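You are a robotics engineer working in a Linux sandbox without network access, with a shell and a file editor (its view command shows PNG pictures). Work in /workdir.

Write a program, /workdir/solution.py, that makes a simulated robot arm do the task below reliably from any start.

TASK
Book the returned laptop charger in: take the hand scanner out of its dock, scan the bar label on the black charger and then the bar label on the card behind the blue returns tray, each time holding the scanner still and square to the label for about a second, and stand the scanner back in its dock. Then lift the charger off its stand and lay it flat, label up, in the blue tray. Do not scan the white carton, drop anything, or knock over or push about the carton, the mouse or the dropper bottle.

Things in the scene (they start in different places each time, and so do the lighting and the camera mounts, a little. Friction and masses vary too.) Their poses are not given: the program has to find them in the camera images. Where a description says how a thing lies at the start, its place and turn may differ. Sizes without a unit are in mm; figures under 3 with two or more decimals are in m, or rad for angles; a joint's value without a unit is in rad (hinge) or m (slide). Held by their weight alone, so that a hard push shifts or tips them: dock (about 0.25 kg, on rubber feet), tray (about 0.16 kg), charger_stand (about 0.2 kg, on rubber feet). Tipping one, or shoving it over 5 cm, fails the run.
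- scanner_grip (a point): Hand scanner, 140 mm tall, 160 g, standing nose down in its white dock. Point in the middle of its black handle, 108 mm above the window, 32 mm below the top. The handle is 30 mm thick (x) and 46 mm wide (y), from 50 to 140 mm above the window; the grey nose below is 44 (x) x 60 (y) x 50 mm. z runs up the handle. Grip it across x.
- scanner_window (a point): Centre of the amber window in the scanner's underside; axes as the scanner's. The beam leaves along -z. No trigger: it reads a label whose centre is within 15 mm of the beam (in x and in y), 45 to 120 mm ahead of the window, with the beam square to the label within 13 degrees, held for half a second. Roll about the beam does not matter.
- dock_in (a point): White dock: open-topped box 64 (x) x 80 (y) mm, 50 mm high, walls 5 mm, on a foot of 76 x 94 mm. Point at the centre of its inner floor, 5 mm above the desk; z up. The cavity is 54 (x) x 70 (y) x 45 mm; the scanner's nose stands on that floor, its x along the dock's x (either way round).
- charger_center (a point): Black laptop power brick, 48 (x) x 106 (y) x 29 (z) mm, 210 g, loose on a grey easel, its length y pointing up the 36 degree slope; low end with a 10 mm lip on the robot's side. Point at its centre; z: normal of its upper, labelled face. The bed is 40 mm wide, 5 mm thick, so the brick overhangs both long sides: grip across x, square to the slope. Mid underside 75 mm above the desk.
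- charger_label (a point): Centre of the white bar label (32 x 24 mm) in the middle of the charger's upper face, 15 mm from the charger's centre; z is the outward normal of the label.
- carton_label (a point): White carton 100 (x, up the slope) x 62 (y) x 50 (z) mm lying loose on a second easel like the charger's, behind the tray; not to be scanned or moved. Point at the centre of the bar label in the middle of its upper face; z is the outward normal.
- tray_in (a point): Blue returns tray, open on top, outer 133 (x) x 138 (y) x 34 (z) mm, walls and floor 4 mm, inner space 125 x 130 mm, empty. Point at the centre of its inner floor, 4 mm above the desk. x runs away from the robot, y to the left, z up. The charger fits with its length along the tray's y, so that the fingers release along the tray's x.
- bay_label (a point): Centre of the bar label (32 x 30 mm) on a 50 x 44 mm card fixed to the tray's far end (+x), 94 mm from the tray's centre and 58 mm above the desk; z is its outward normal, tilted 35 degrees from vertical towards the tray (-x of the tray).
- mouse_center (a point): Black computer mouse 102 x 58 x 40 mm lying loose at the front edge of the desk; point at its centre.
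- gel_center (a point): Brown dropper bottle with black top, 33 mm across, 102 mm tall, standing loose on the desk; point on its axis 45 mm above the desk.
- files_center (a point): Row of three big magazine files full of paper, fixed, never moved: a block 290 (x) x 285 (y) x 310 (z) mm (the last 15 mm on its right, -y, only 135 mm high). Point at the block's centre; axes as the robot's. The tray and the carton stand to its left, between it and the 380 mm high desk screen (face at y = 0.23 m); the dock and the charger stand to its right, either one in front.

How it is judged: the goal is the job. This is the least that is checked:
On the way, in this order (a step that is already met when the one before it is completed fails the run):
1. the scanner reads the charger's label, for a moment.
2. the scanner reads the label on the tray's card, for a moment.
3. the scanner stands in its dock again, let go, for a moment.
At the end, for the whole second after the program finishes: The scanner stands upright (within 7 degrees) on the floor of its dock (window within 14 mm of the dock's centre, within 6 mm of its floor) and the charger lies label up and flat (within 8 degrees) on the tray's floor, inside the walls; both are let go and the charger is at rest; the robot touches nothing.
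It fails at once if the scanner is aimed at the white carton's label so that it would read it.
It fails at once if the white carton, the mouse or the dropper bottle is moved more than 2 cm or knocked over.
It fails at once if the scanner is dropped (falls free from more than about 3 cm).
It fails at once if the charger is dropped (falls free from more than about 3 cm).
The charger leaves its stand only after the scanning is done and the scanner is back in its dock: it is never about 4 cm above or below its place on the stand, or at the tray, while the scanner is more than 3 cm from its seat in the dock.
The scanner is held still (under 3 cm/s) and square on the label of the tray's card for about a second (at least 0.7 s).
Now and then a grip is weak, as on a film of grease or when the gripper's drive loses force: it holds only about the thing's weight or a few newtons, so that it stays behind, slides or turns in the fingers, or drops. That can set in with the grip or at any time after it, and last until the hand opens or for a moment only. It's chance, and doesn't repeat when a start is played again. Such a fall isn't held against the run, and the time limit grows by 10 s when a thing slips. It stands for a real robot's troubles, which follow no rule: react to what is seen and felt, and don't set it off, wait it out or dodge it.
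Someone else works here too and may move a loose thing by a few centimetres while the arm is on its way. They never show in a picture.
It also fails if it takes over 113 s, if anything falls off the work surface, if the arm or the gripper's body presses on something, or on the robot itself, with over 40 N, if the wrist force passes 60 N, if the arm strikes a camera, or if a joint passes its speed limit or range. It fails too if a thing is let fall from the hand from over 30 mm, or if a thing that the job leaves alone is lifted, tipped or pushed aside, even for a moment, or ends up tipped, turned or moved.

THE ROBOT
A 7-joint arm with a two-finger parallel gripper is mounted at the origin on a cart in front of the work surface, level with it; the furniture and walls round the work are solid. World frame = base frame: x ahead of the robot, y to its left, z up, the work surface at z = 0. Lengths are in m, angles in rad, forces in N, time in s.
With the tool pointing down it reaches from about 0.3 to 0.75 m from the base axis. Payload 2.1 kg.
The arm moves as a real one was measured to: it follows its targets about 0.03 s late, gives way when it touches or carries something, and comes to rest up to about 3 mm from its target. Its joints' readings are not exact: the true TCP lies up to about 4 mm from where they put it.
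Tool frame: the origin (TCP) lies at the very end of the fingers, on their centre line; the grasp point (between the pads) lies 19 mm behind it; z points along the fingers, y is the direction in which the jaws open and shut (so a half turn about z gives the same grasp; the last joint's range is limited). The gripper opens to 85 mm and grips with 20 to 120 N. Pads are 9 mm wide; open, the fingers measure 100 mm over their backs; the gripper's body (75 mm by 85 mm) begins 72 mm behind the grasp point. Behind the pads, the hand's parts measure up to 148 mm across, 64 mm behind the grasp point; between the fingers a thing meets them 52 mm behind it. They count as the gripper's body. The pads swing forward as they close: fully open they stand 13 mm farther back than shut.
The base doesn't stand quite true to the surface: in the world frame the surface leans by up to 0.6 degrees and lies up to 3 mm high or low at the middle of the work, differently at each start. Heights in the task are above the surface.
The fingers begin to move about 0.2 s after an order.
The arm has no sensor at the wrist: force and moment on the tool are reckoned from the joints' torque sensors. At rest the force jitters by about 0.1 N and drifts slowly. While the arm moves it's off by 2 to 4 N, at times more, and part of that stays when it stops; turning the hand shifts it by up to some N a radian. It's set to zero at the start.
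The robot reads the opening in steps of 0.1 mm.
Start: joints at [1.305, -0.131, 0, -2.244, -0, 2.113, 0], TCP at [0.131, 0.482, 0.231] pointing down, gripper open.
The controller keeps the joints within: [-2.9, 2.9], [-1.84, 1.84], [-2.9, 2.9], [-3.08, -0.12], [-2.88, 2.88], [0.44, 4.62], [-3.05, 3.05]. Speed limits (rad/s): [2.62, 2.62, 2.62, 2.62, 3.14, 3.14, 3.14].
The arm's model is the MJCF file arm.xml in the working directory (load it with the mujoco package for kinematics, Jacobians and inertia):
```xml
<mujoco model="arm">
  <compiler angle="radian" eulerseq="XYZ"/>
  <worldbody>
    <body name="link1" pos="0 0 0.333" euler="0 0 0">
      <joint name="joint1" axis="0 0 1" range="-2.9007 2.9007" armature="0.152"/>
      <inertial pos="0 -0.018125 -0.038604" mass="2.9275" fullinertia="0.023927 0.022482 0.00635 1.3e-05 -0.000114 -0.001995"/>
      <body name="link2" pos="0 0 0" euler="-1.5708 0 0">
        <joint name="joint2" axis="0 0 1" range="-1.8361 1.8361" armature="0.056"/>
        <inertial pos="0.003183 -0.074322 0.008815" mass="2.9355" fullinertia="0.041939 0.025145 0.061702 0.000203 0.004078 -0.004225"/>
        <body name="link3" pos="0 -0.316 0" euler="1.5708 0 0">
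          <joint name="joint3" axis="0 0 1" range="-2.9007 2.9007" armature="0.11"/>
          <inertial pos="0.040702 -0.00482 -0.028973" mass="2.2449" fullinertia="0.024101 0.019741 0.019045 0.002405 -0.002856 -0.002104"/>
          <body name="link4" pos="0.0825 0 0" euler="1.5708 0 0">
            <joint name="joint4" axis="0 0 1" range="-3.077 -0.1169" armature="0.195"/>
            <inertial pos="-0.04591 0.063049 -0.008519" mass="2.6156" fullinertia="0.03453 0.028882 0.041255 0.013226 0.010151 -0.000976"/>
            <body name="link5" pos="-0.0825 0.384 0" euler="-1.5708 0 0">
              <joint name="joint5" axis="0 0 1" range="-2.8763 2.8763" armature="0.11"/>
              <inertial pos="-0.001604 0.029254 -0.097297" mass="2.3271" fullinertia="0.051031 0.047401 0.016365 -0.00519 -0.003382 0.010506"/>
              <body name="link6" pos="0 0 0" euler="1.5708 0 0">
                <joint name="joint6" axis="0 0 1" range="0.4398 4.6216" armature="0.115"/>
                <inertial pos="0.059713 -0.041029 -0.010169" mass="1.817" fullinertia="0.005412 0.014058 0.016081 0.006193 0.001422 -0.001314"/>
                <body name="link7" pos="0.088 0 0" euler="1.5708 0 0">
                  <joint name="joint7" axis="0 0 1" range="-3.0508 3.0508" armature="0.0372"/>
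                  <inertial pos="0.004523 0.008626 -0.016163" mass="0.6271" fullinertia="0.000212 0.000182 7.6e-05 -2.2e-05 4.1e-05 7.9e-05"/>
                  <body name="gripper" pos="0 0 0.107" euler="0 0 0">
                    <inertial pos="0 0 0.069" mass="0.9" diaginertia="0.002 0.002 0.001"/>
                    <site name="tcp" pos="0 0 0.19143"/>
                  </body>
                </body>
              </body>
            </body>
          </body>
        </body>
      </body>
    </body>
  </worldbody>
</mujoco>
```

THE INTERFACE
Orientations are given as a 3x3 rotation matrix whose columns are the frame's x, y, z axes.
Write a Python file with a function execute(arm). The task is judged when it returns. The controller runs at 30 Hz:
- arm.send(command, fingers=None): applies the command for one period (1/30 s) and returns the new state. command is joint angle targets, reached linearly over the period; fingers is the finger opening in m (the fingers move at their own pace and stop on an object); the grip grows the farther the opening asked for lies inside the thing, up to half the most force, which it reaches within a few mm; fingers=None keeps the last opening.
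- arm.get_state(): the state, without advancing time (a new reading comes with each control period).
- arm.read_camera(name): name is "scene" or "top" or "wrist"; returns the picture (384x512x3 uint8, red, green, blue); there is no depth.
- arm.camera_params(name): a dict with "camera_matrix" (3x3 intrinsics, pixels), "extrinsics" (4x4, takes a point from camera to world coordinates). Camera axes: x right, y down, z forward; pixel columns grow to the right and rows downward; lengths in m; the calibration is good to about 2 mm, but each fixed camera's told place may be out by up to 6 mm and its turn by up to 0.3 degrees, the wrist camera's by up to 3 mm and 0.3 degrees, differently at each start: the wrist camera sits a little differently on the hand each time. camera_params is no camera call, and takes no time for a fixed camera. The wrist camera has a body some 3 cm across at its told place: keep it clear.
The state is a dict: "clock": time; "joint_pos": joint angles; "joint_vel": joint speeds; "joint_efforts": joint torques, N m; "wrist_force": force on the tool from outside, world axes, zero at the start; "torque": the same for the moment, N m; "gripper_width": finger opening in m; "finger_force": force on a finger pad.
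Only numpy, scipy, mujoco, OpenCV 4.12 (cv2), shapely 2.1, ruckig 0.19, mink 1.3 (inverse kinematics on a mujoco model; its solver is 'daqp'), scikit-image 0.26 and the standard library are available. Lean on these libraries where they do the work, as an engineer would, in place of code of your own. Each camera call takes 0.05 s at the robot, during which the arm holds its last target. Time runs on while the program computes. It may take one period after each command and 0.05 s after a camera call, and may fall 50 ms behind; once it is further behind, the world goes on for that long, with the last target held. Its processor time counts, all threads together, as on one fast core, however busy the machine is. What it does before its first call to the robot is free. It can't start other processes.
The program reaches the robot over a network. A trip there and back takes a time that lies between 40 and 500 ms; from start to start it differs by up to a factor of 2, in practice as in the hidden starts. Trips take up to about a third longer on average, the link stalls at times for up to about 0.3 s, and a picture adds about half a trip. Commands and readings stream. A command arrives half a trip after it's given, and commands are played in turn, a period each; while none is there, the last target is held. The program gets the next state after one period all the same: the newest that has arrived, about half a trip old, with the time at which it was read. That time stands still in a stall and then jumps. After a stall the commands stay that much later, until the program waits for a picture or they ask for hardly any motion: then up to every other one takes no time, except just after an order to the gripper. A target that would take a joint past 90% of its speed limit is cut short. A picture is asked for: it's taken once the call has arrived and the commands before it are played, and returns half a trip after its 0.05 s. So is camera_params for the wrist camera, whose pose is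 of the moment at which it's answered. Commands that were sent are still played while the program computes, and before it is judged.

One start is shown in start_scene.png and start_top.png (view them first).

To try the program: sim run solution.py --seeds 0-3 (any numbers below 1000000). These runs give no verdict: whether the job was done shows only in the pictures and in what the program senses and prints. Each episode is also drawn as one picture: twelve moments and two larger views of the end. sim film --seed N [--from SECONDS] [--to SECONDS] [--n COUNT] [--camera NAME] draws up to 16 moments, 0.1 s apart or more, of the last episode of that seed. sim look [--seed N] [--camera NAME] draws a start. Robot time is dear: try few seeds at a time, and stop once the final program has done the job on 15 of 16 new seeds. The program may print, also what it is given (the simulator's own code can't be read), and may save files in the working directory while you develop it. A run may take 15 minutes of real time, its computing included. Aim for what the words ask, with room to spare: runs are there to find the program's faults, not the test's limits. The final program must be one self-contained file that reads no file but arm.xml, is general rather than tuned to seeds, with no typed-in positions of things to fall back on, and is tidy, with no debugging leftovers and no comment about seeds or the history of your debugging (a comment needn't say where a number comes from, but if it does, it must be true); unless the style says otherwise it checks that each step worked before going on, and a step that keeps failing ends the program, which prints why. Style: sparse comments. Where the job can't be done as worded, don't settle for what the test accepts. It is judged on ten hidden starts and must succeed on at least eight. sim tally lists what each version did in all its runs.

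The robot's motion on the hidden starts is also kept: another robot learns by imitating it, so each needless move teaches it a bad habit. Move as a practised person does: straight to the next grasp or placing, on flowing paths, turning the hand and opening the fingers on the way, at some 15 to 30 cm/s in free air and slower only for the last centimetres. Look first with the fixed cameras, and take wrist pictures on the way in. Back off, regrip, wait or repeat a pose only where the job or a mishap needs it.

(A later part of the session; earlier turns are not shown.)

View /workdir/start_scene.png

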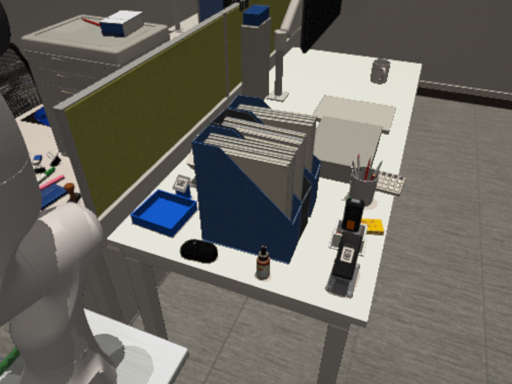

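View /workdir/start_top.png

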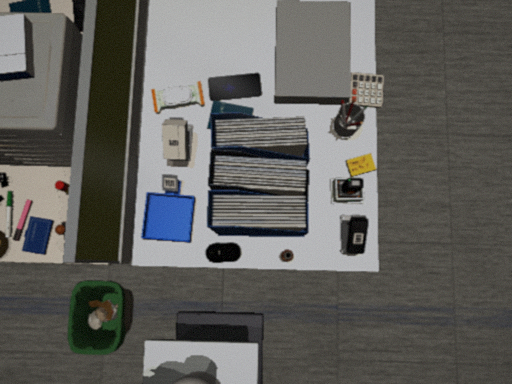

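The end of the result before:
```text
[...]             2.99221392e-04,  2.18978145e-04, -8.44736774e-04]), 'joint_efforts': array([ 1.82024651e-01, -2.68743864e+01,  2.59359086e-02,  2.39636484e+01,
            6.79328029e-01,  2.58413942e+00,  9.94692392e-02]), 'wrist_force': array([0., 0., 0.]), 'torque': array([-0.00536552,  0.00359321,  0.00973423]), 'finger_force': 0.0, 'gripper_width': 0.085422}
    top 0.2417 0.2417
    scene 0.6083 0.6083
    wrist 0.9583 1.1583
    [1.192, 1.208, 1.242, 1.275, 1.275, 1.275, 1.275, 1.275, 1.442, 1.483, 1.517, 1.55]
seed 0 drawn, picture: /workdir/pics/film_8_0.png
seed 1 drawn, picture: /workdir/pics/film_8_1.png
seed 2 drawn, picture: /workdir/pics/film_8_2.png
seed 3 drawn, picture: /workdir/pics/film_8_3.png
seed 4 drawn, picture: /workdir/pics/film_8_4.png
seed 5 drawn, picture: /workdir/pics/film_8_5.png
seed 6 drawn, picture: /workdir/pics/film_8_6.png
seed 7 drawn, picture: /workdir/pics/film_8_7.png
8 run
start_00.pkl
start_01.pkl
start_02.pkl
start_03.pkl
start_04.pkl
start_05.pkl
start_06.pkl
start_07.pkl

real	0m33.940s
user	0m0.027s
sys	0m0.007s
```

```bash
cd /workdir; cat > v.py <<'E'
import pickle,glob,cv2,numpy as np
D=[pickle.load(open(f,'rb')) for f in sorted(glob.glob('data/start_*'))]
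def sv(n,im): cv2.imwrite('pics/'+n+'.png',im[...,::-1])
up=lambda im,k: cv2.resize(im,None,fx=k,fy=k,interpolation=cv2.INTER_CUBIC)
if __name__=='__main__':
    sv('a',np.vstack([np.hstack([up(d['top'][70:290,120:410],3) for d in D[i:i+2]]) for i in (0,2)]))
    sv('b',np.vstack([np.hstack([up(d['top'][70:290,120:410],3) for d in D[i:i+2]]) for i in (4,6)]))
    sv('c',np.vstack([np.hstack([up(d['scene'][130:320,105:410],3) for d in D[i:i+2]]) for i in (0,2,4,6)]))
    import mujoco
    m=mujoco.MjModel.from_xml_path('arm.xml');dd=mujoco.MjData(m)
    np.set_printoptions(precision=4,suppress=True)
    for d in D:
        dd.qpos[:]=d['s']['joint_pos'];mujoco.mj_kinematics(m,dd)
        T=np.eye(4);T[:3,3]=dd.site_xpos[0];T[:3,:3]=dd.site_xmat[0].reshape(3,3)
        print((np.linalg.inv(T)@d['wrist_p']['extrinsics'])[:3].ravel(), d['wrist_p']['camera_matrix'][:2].ravel(),d['top_p']['extrinsics'][:3,3],d['scene_p']['extrinsics'][:3,3])
    print(T)
E
python v.py
```

View /workdir/pics/a.png

View /workdir/pics/b.png

View /workdir/pics/c.png

View /workdir/pics/film_8_0.png

```text
[-0.0002  0.9578  0.2875 -0.0819 -1.     -0.0001 -0.0005 -0.008  -0.0005
 -0.2875  0.9578 -0.1718] [379.5034   0.     251.712    0.     379.5034 188.7705] [ 0.3852 -0.1364  1.4138] [-0.2272 -0.4607  0.7817]
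[-0.0002  0.9578  0.2875 -0.0819 -1.     -0.0001 -0.0005 -0.008  -0.0005
 -0.2875  0.9578 -0.1718] [379.5034   0.     251.712    0.     379.5034 188.7705] [ 0.374  -0.1344  1.4198] [-0.2497 -0.4838  0.7734]
[-0.0002  0.9578  0.2875 -0.0819 -1.     -0.0001 -0.0005 -0.008  -0.0005
 -0.2875  0.9578 -0.1718] [379.5034   0.     251.712    0.     379.5034 188.7705] [ 0.3572 -0.1547  1.4404] [-0.2559 -0.4852  0.7767]
[-0.0002  0.9578  0.2875 -0.0819 -1.     -0.0001 -0.0005 -0.008  -0.0005
 -0.2875  0.9578 -0.1718] [379.5034   0.     251.712    0.     379.5034 188.7705] [ 0.3608 -0.1492  1.4321] [-0.2527 -0.4704  0.7741]
[-0.0002  0.9578  0.2875 -0.0819 -1.     -0.0001 -0.0005 -0.008  -0.0005
 -0.2875  0.9578 -0.1718] [379.5034   0.     251.712    0.     379.5034 188.7705] [ 0.3504 -0.1511  1.4383] [-0.2428 -0.4585  0.7704]
[-0.0002  0.9578  0.2875 -0.0819 -1.     -0.0001 -0.0005 -0.008  -0.0005
 -0.2875  0.9578 -0.1718] [379.5034   0.     251.712    0.     379.5034 188.7705] [ 0.384  -0.1365  1.4131] [-0.2337 -0.4559  0.805 ]
[-0.0002  0.9578  0.2875 -0.0819 -1.     -0.0001 -0.0006 -0.008  -0.0005
 -0.2875  0.9578 -0.1718] [379.5034   0.     251.712    0.     379.5034 188.7705] [ 0.3682 -0.16    1.4438] [-0.2264 -0.4531  0.8053]
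[-0.0002  0.9578  0.2875 -0.0819 -1.     -0.0001 -0.0005 -0.008  -0.0005
 -0.2875  0.9578 -0.1718] [379.5034   0.     251.712    0.     379.5034 188.7705] [ 0.3682 -0.1397  1.4099] [-0.2673 -0.4791  0.7643]
[[ 0.2628  0.9648 -0.0003  0.1312]
 [ 0.9648 -0.2628 -0.0012  0.4816]
 [-0.0012  0.0001 -1.      0.2306]
 [ 0.      0.      0.      1.    ]]
```

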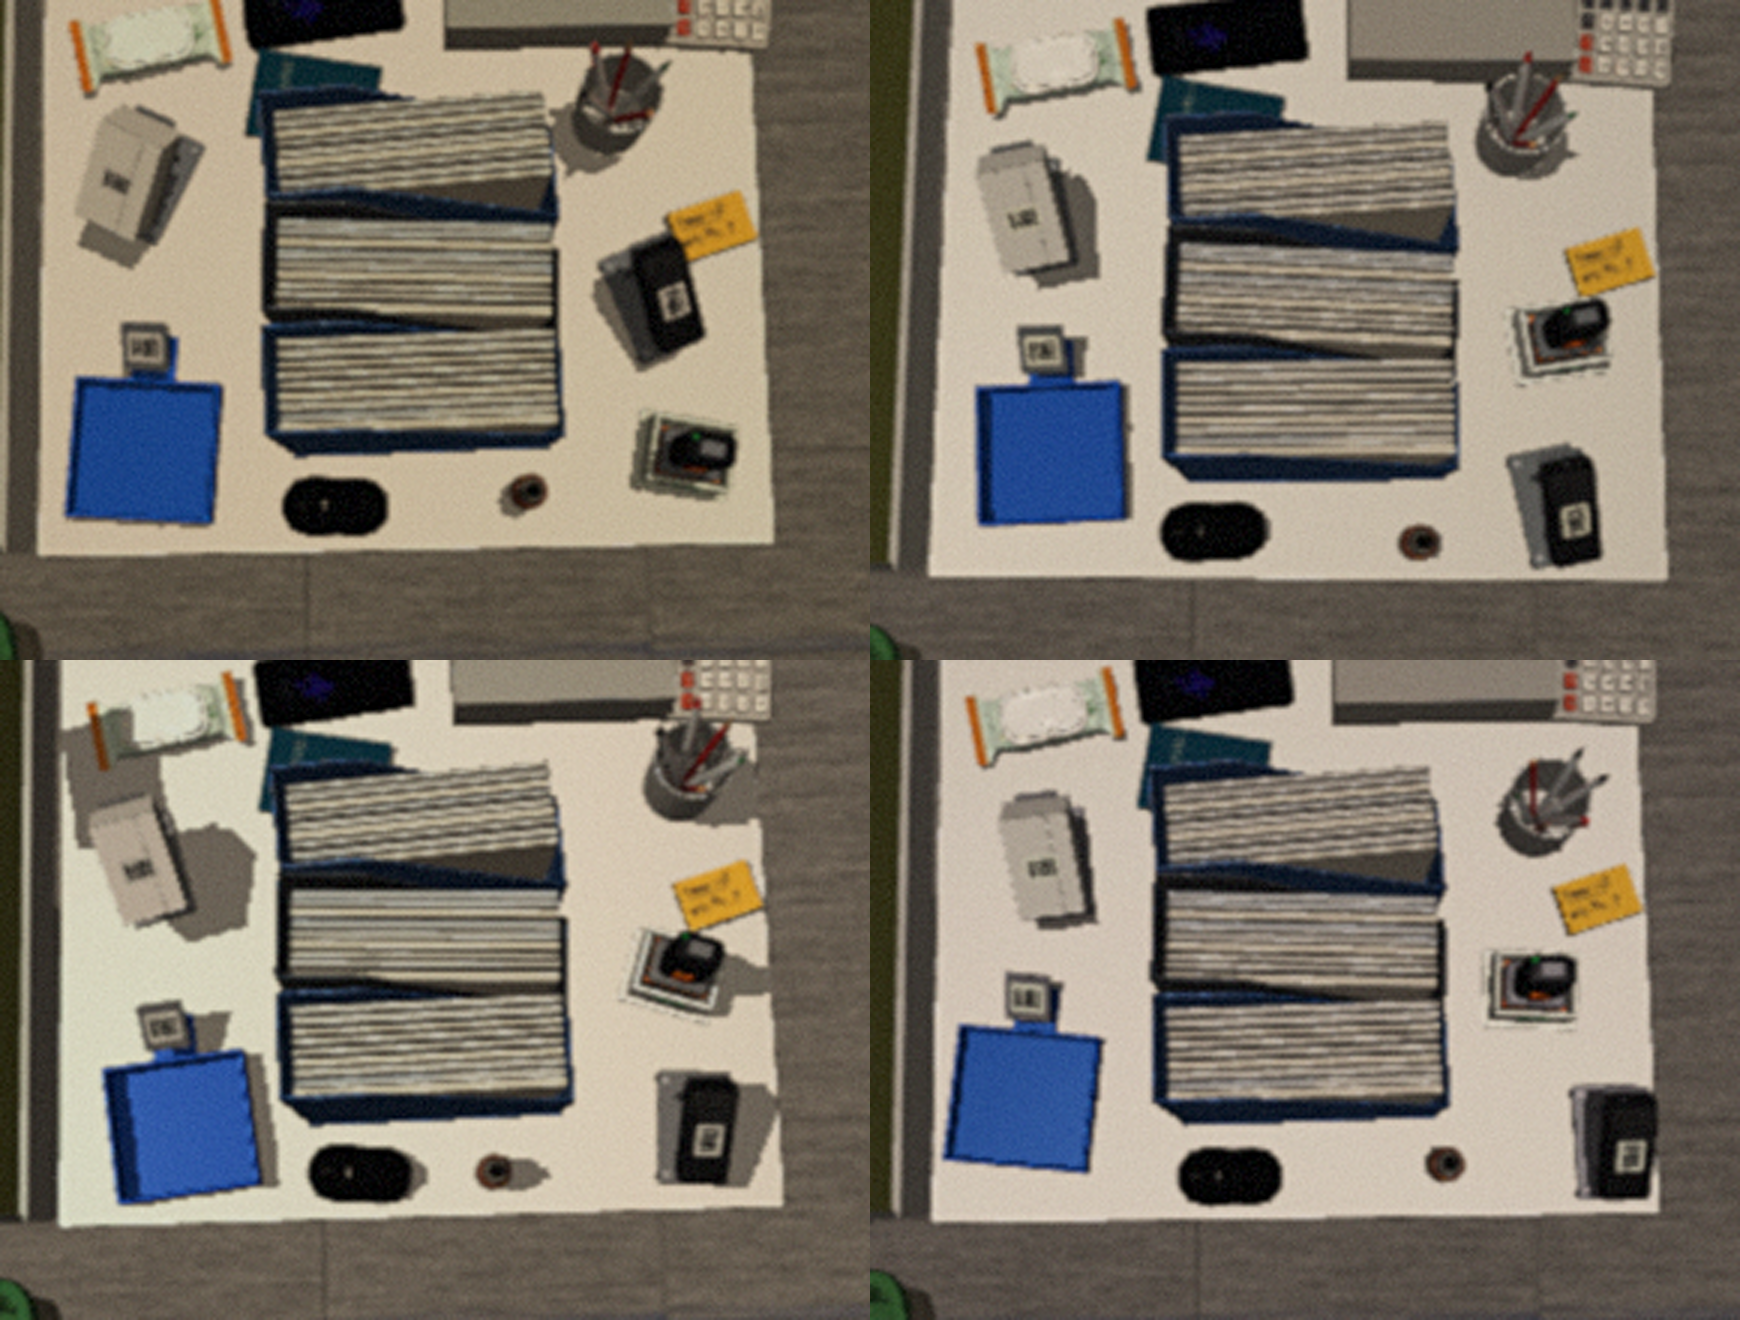

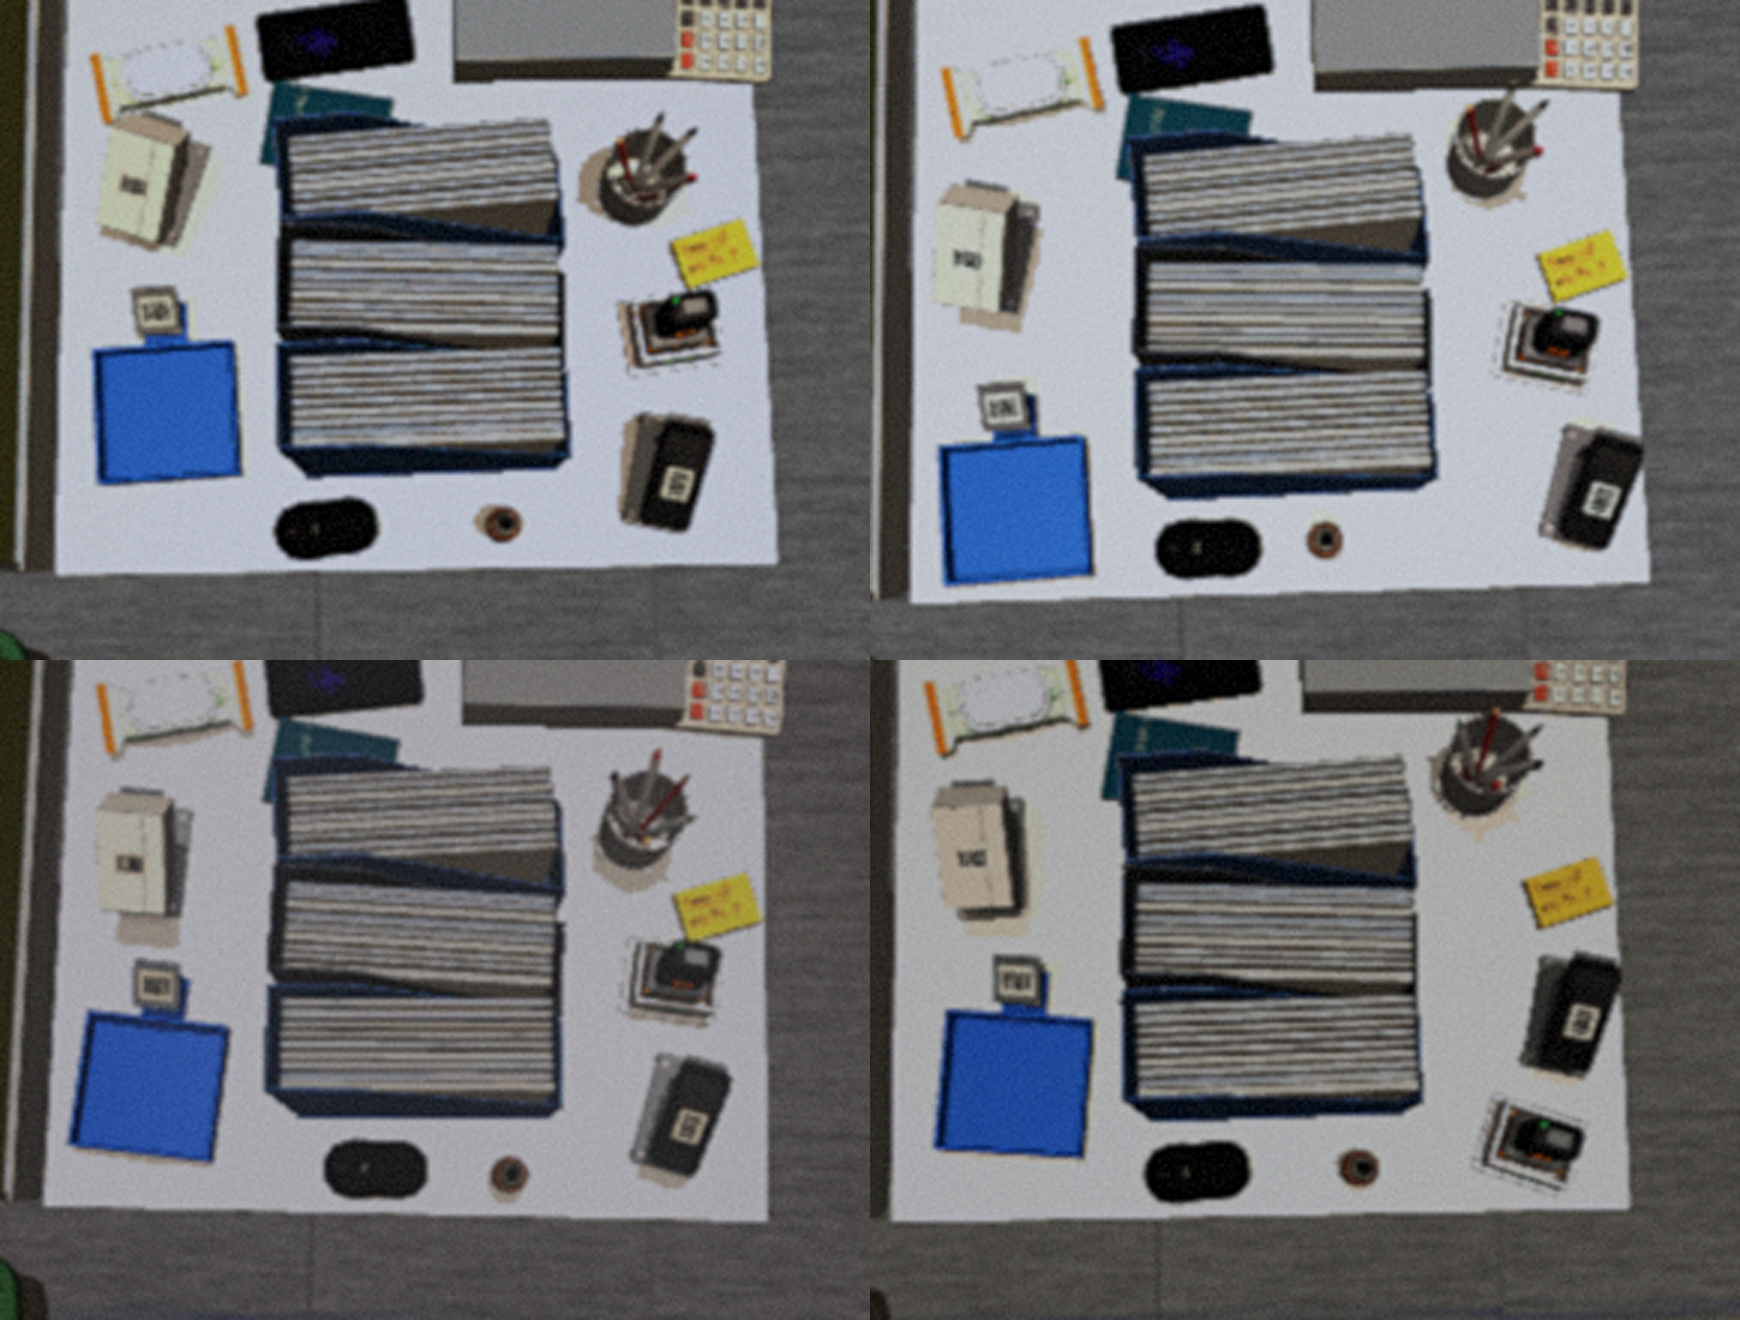

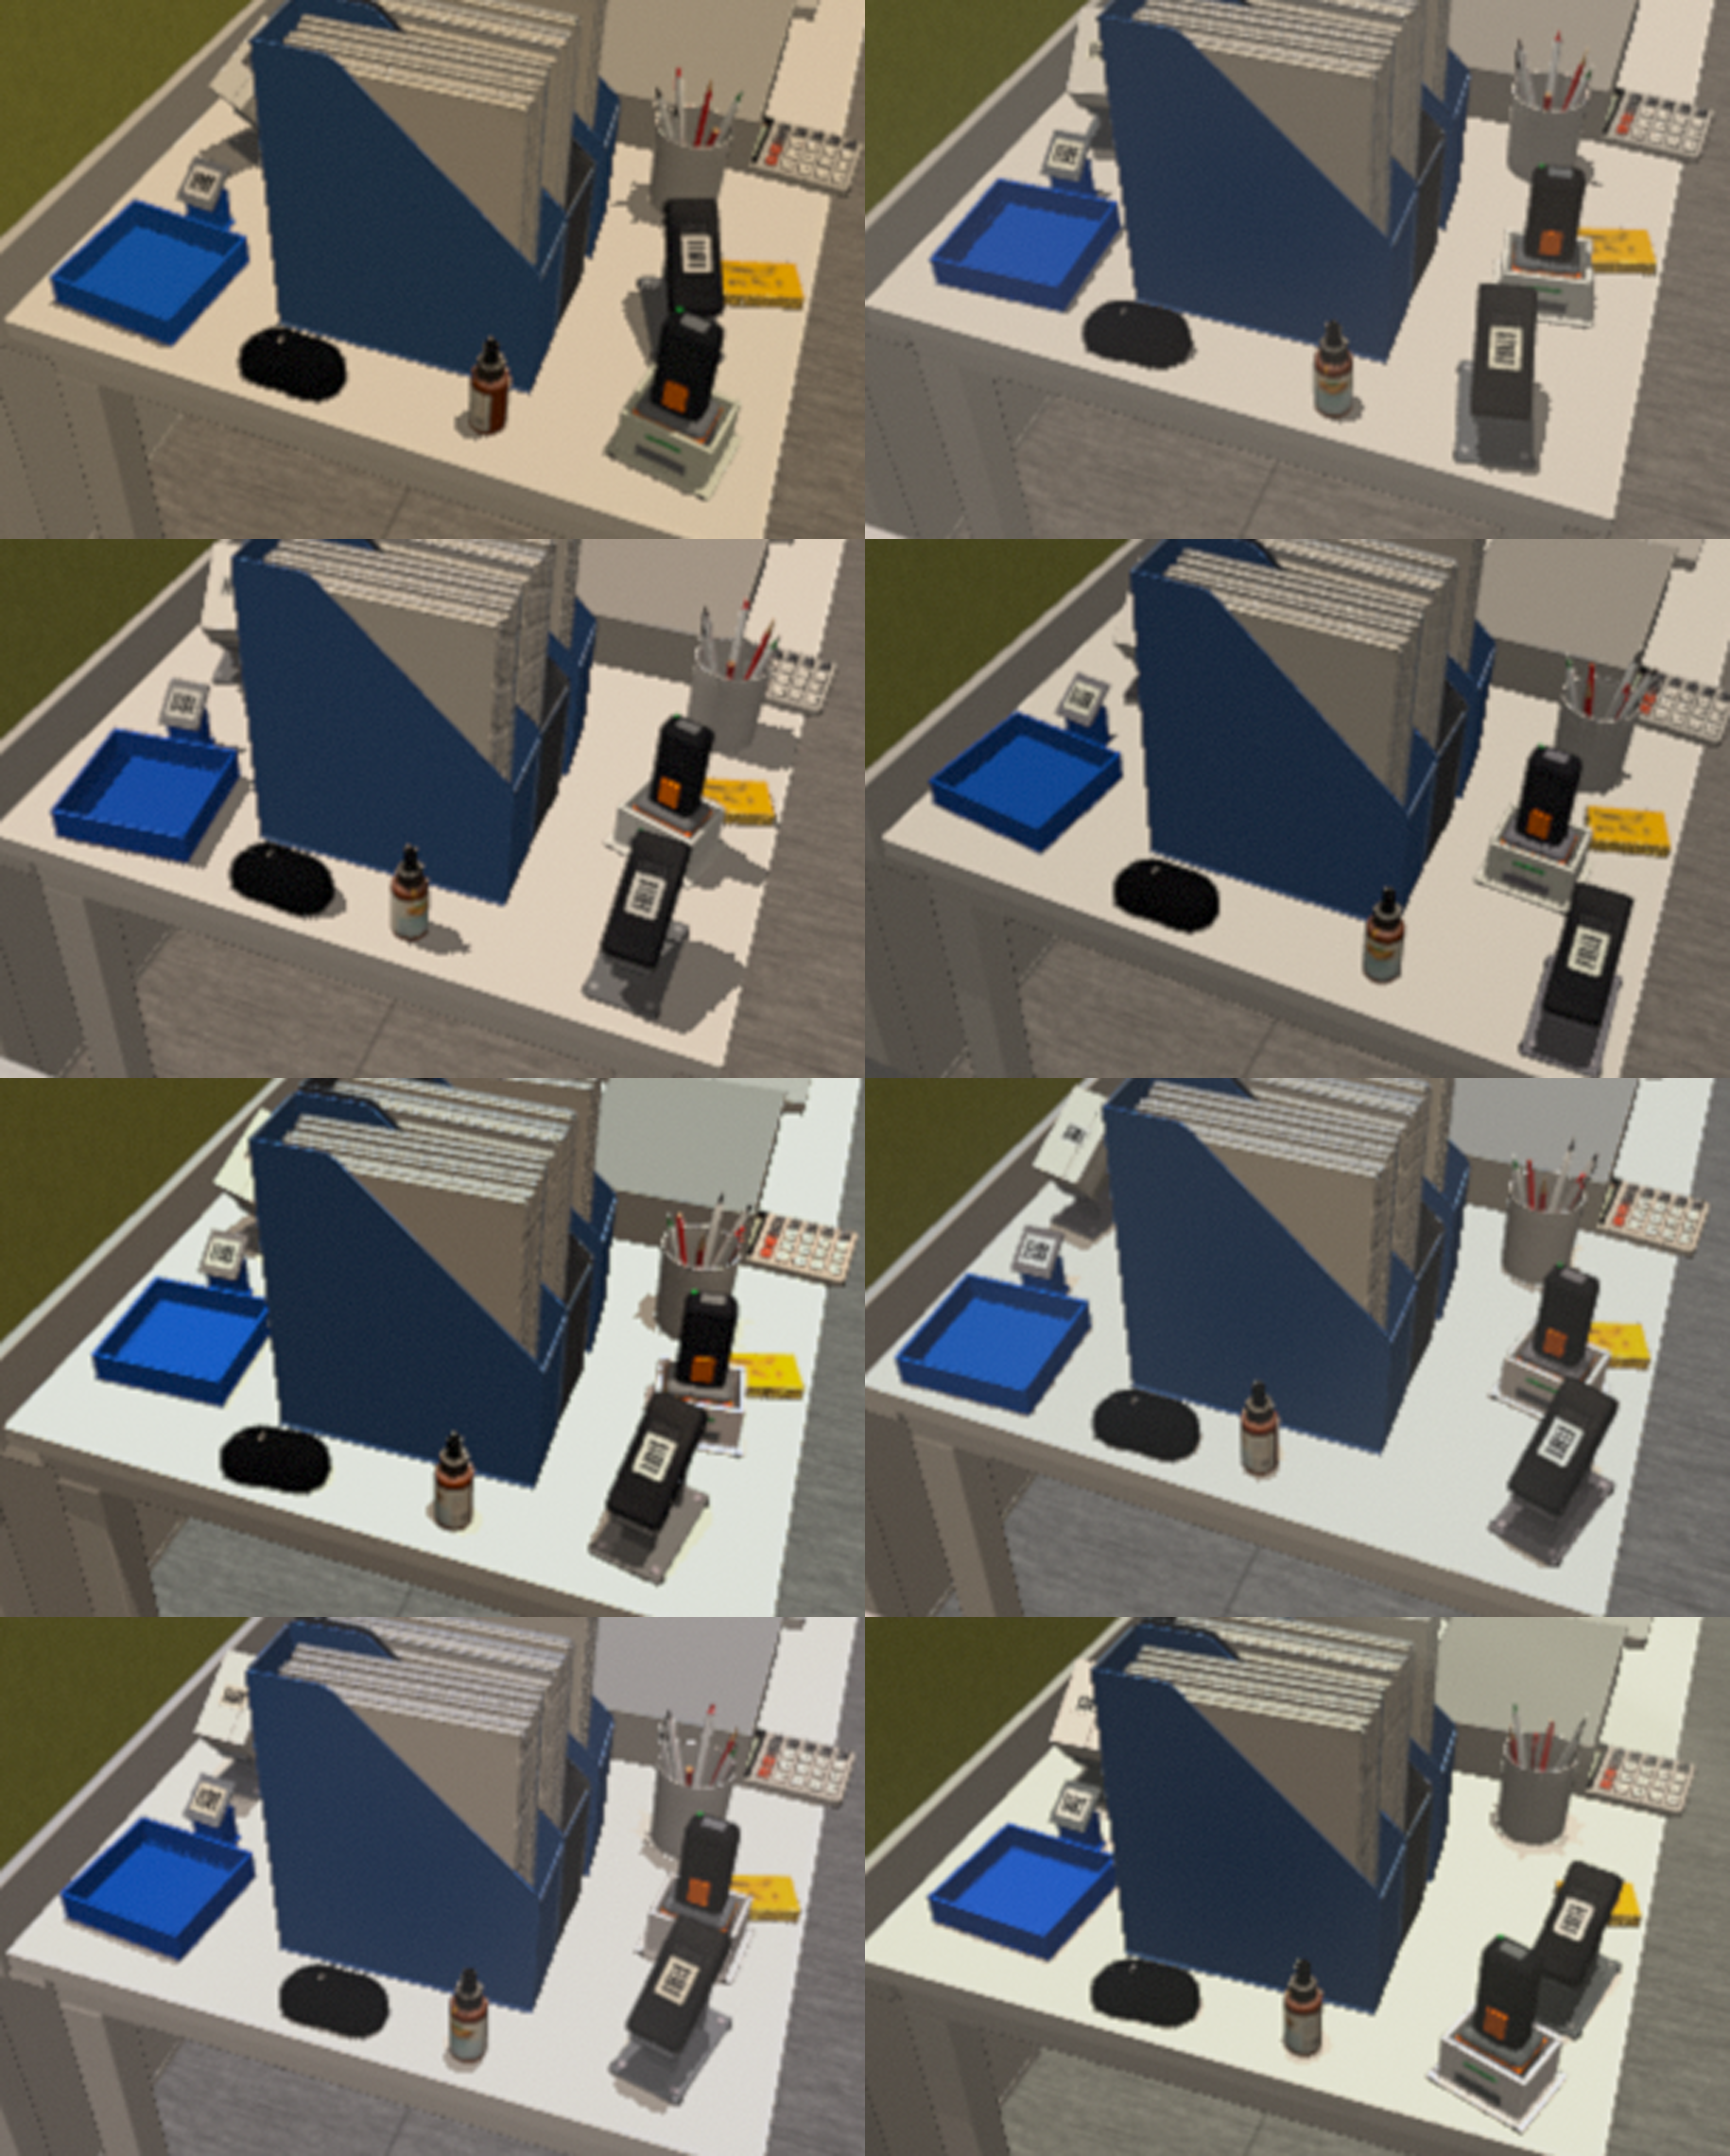

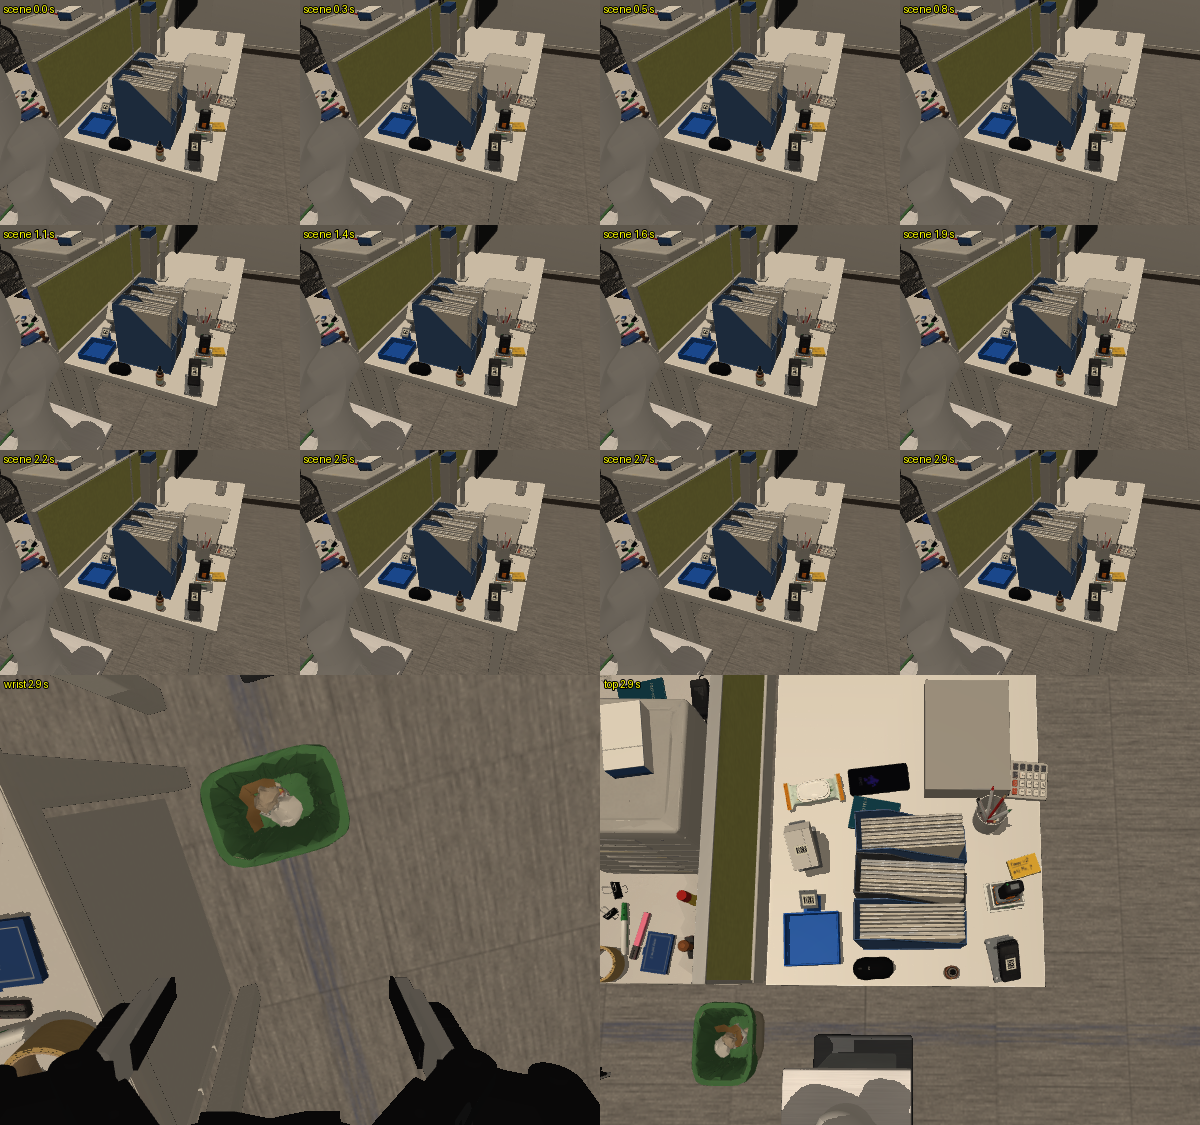

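```bash
cd /workdir; cat > v2.py <<'E'
from v import *
def proj(P,c):
    T=np.linalg.inv(c['extrinsics']);p=(P@T[:3,:3].T+T[:3,3])@c['camera_matrix'].T;return p[...,:2]/p[...,2:]
def rect(d,z,cam='top'):
    xs=np.arange(0.95,0.1,-0.001);ys=np.arange(0.42,-0.62,-0.001)
    X,Y=np.meshgrid(xs,ys,indexing='ij');uv=proj(np.stack([X,Y,X*0+z],-1),d[cam+'_p']).astype('f4')
    im=cv2.remap(d[cam],uv[...,0],uv[...,1],cv2.INTER_CUBIC)
    for x in np.arange(.2,.95,.1): r=int((0.95-x)*1000);im[r,::4]=(255,0,0);cv2.putText(im,'%.1f'%x,(0,r),0,.5,(255,0,0))
    for y in np.arange(-.6,.41,.1): r=int((0.42-y)*1000);im[::4,r]=(255,0,0);cv2.putText(im,'%.1f'%y,(r,12),0,.5,(255,0,0))
    return im
if __name__=='__main__':
  sv('a',np.vstack([np.hstack([rect(D[0],0),rect(D[0],0.31)]),np.hstack([rect(D[5],0.03),rect(D[3],0.1)])]))
E
python v2.py
```

View /workdir/pics/a.png

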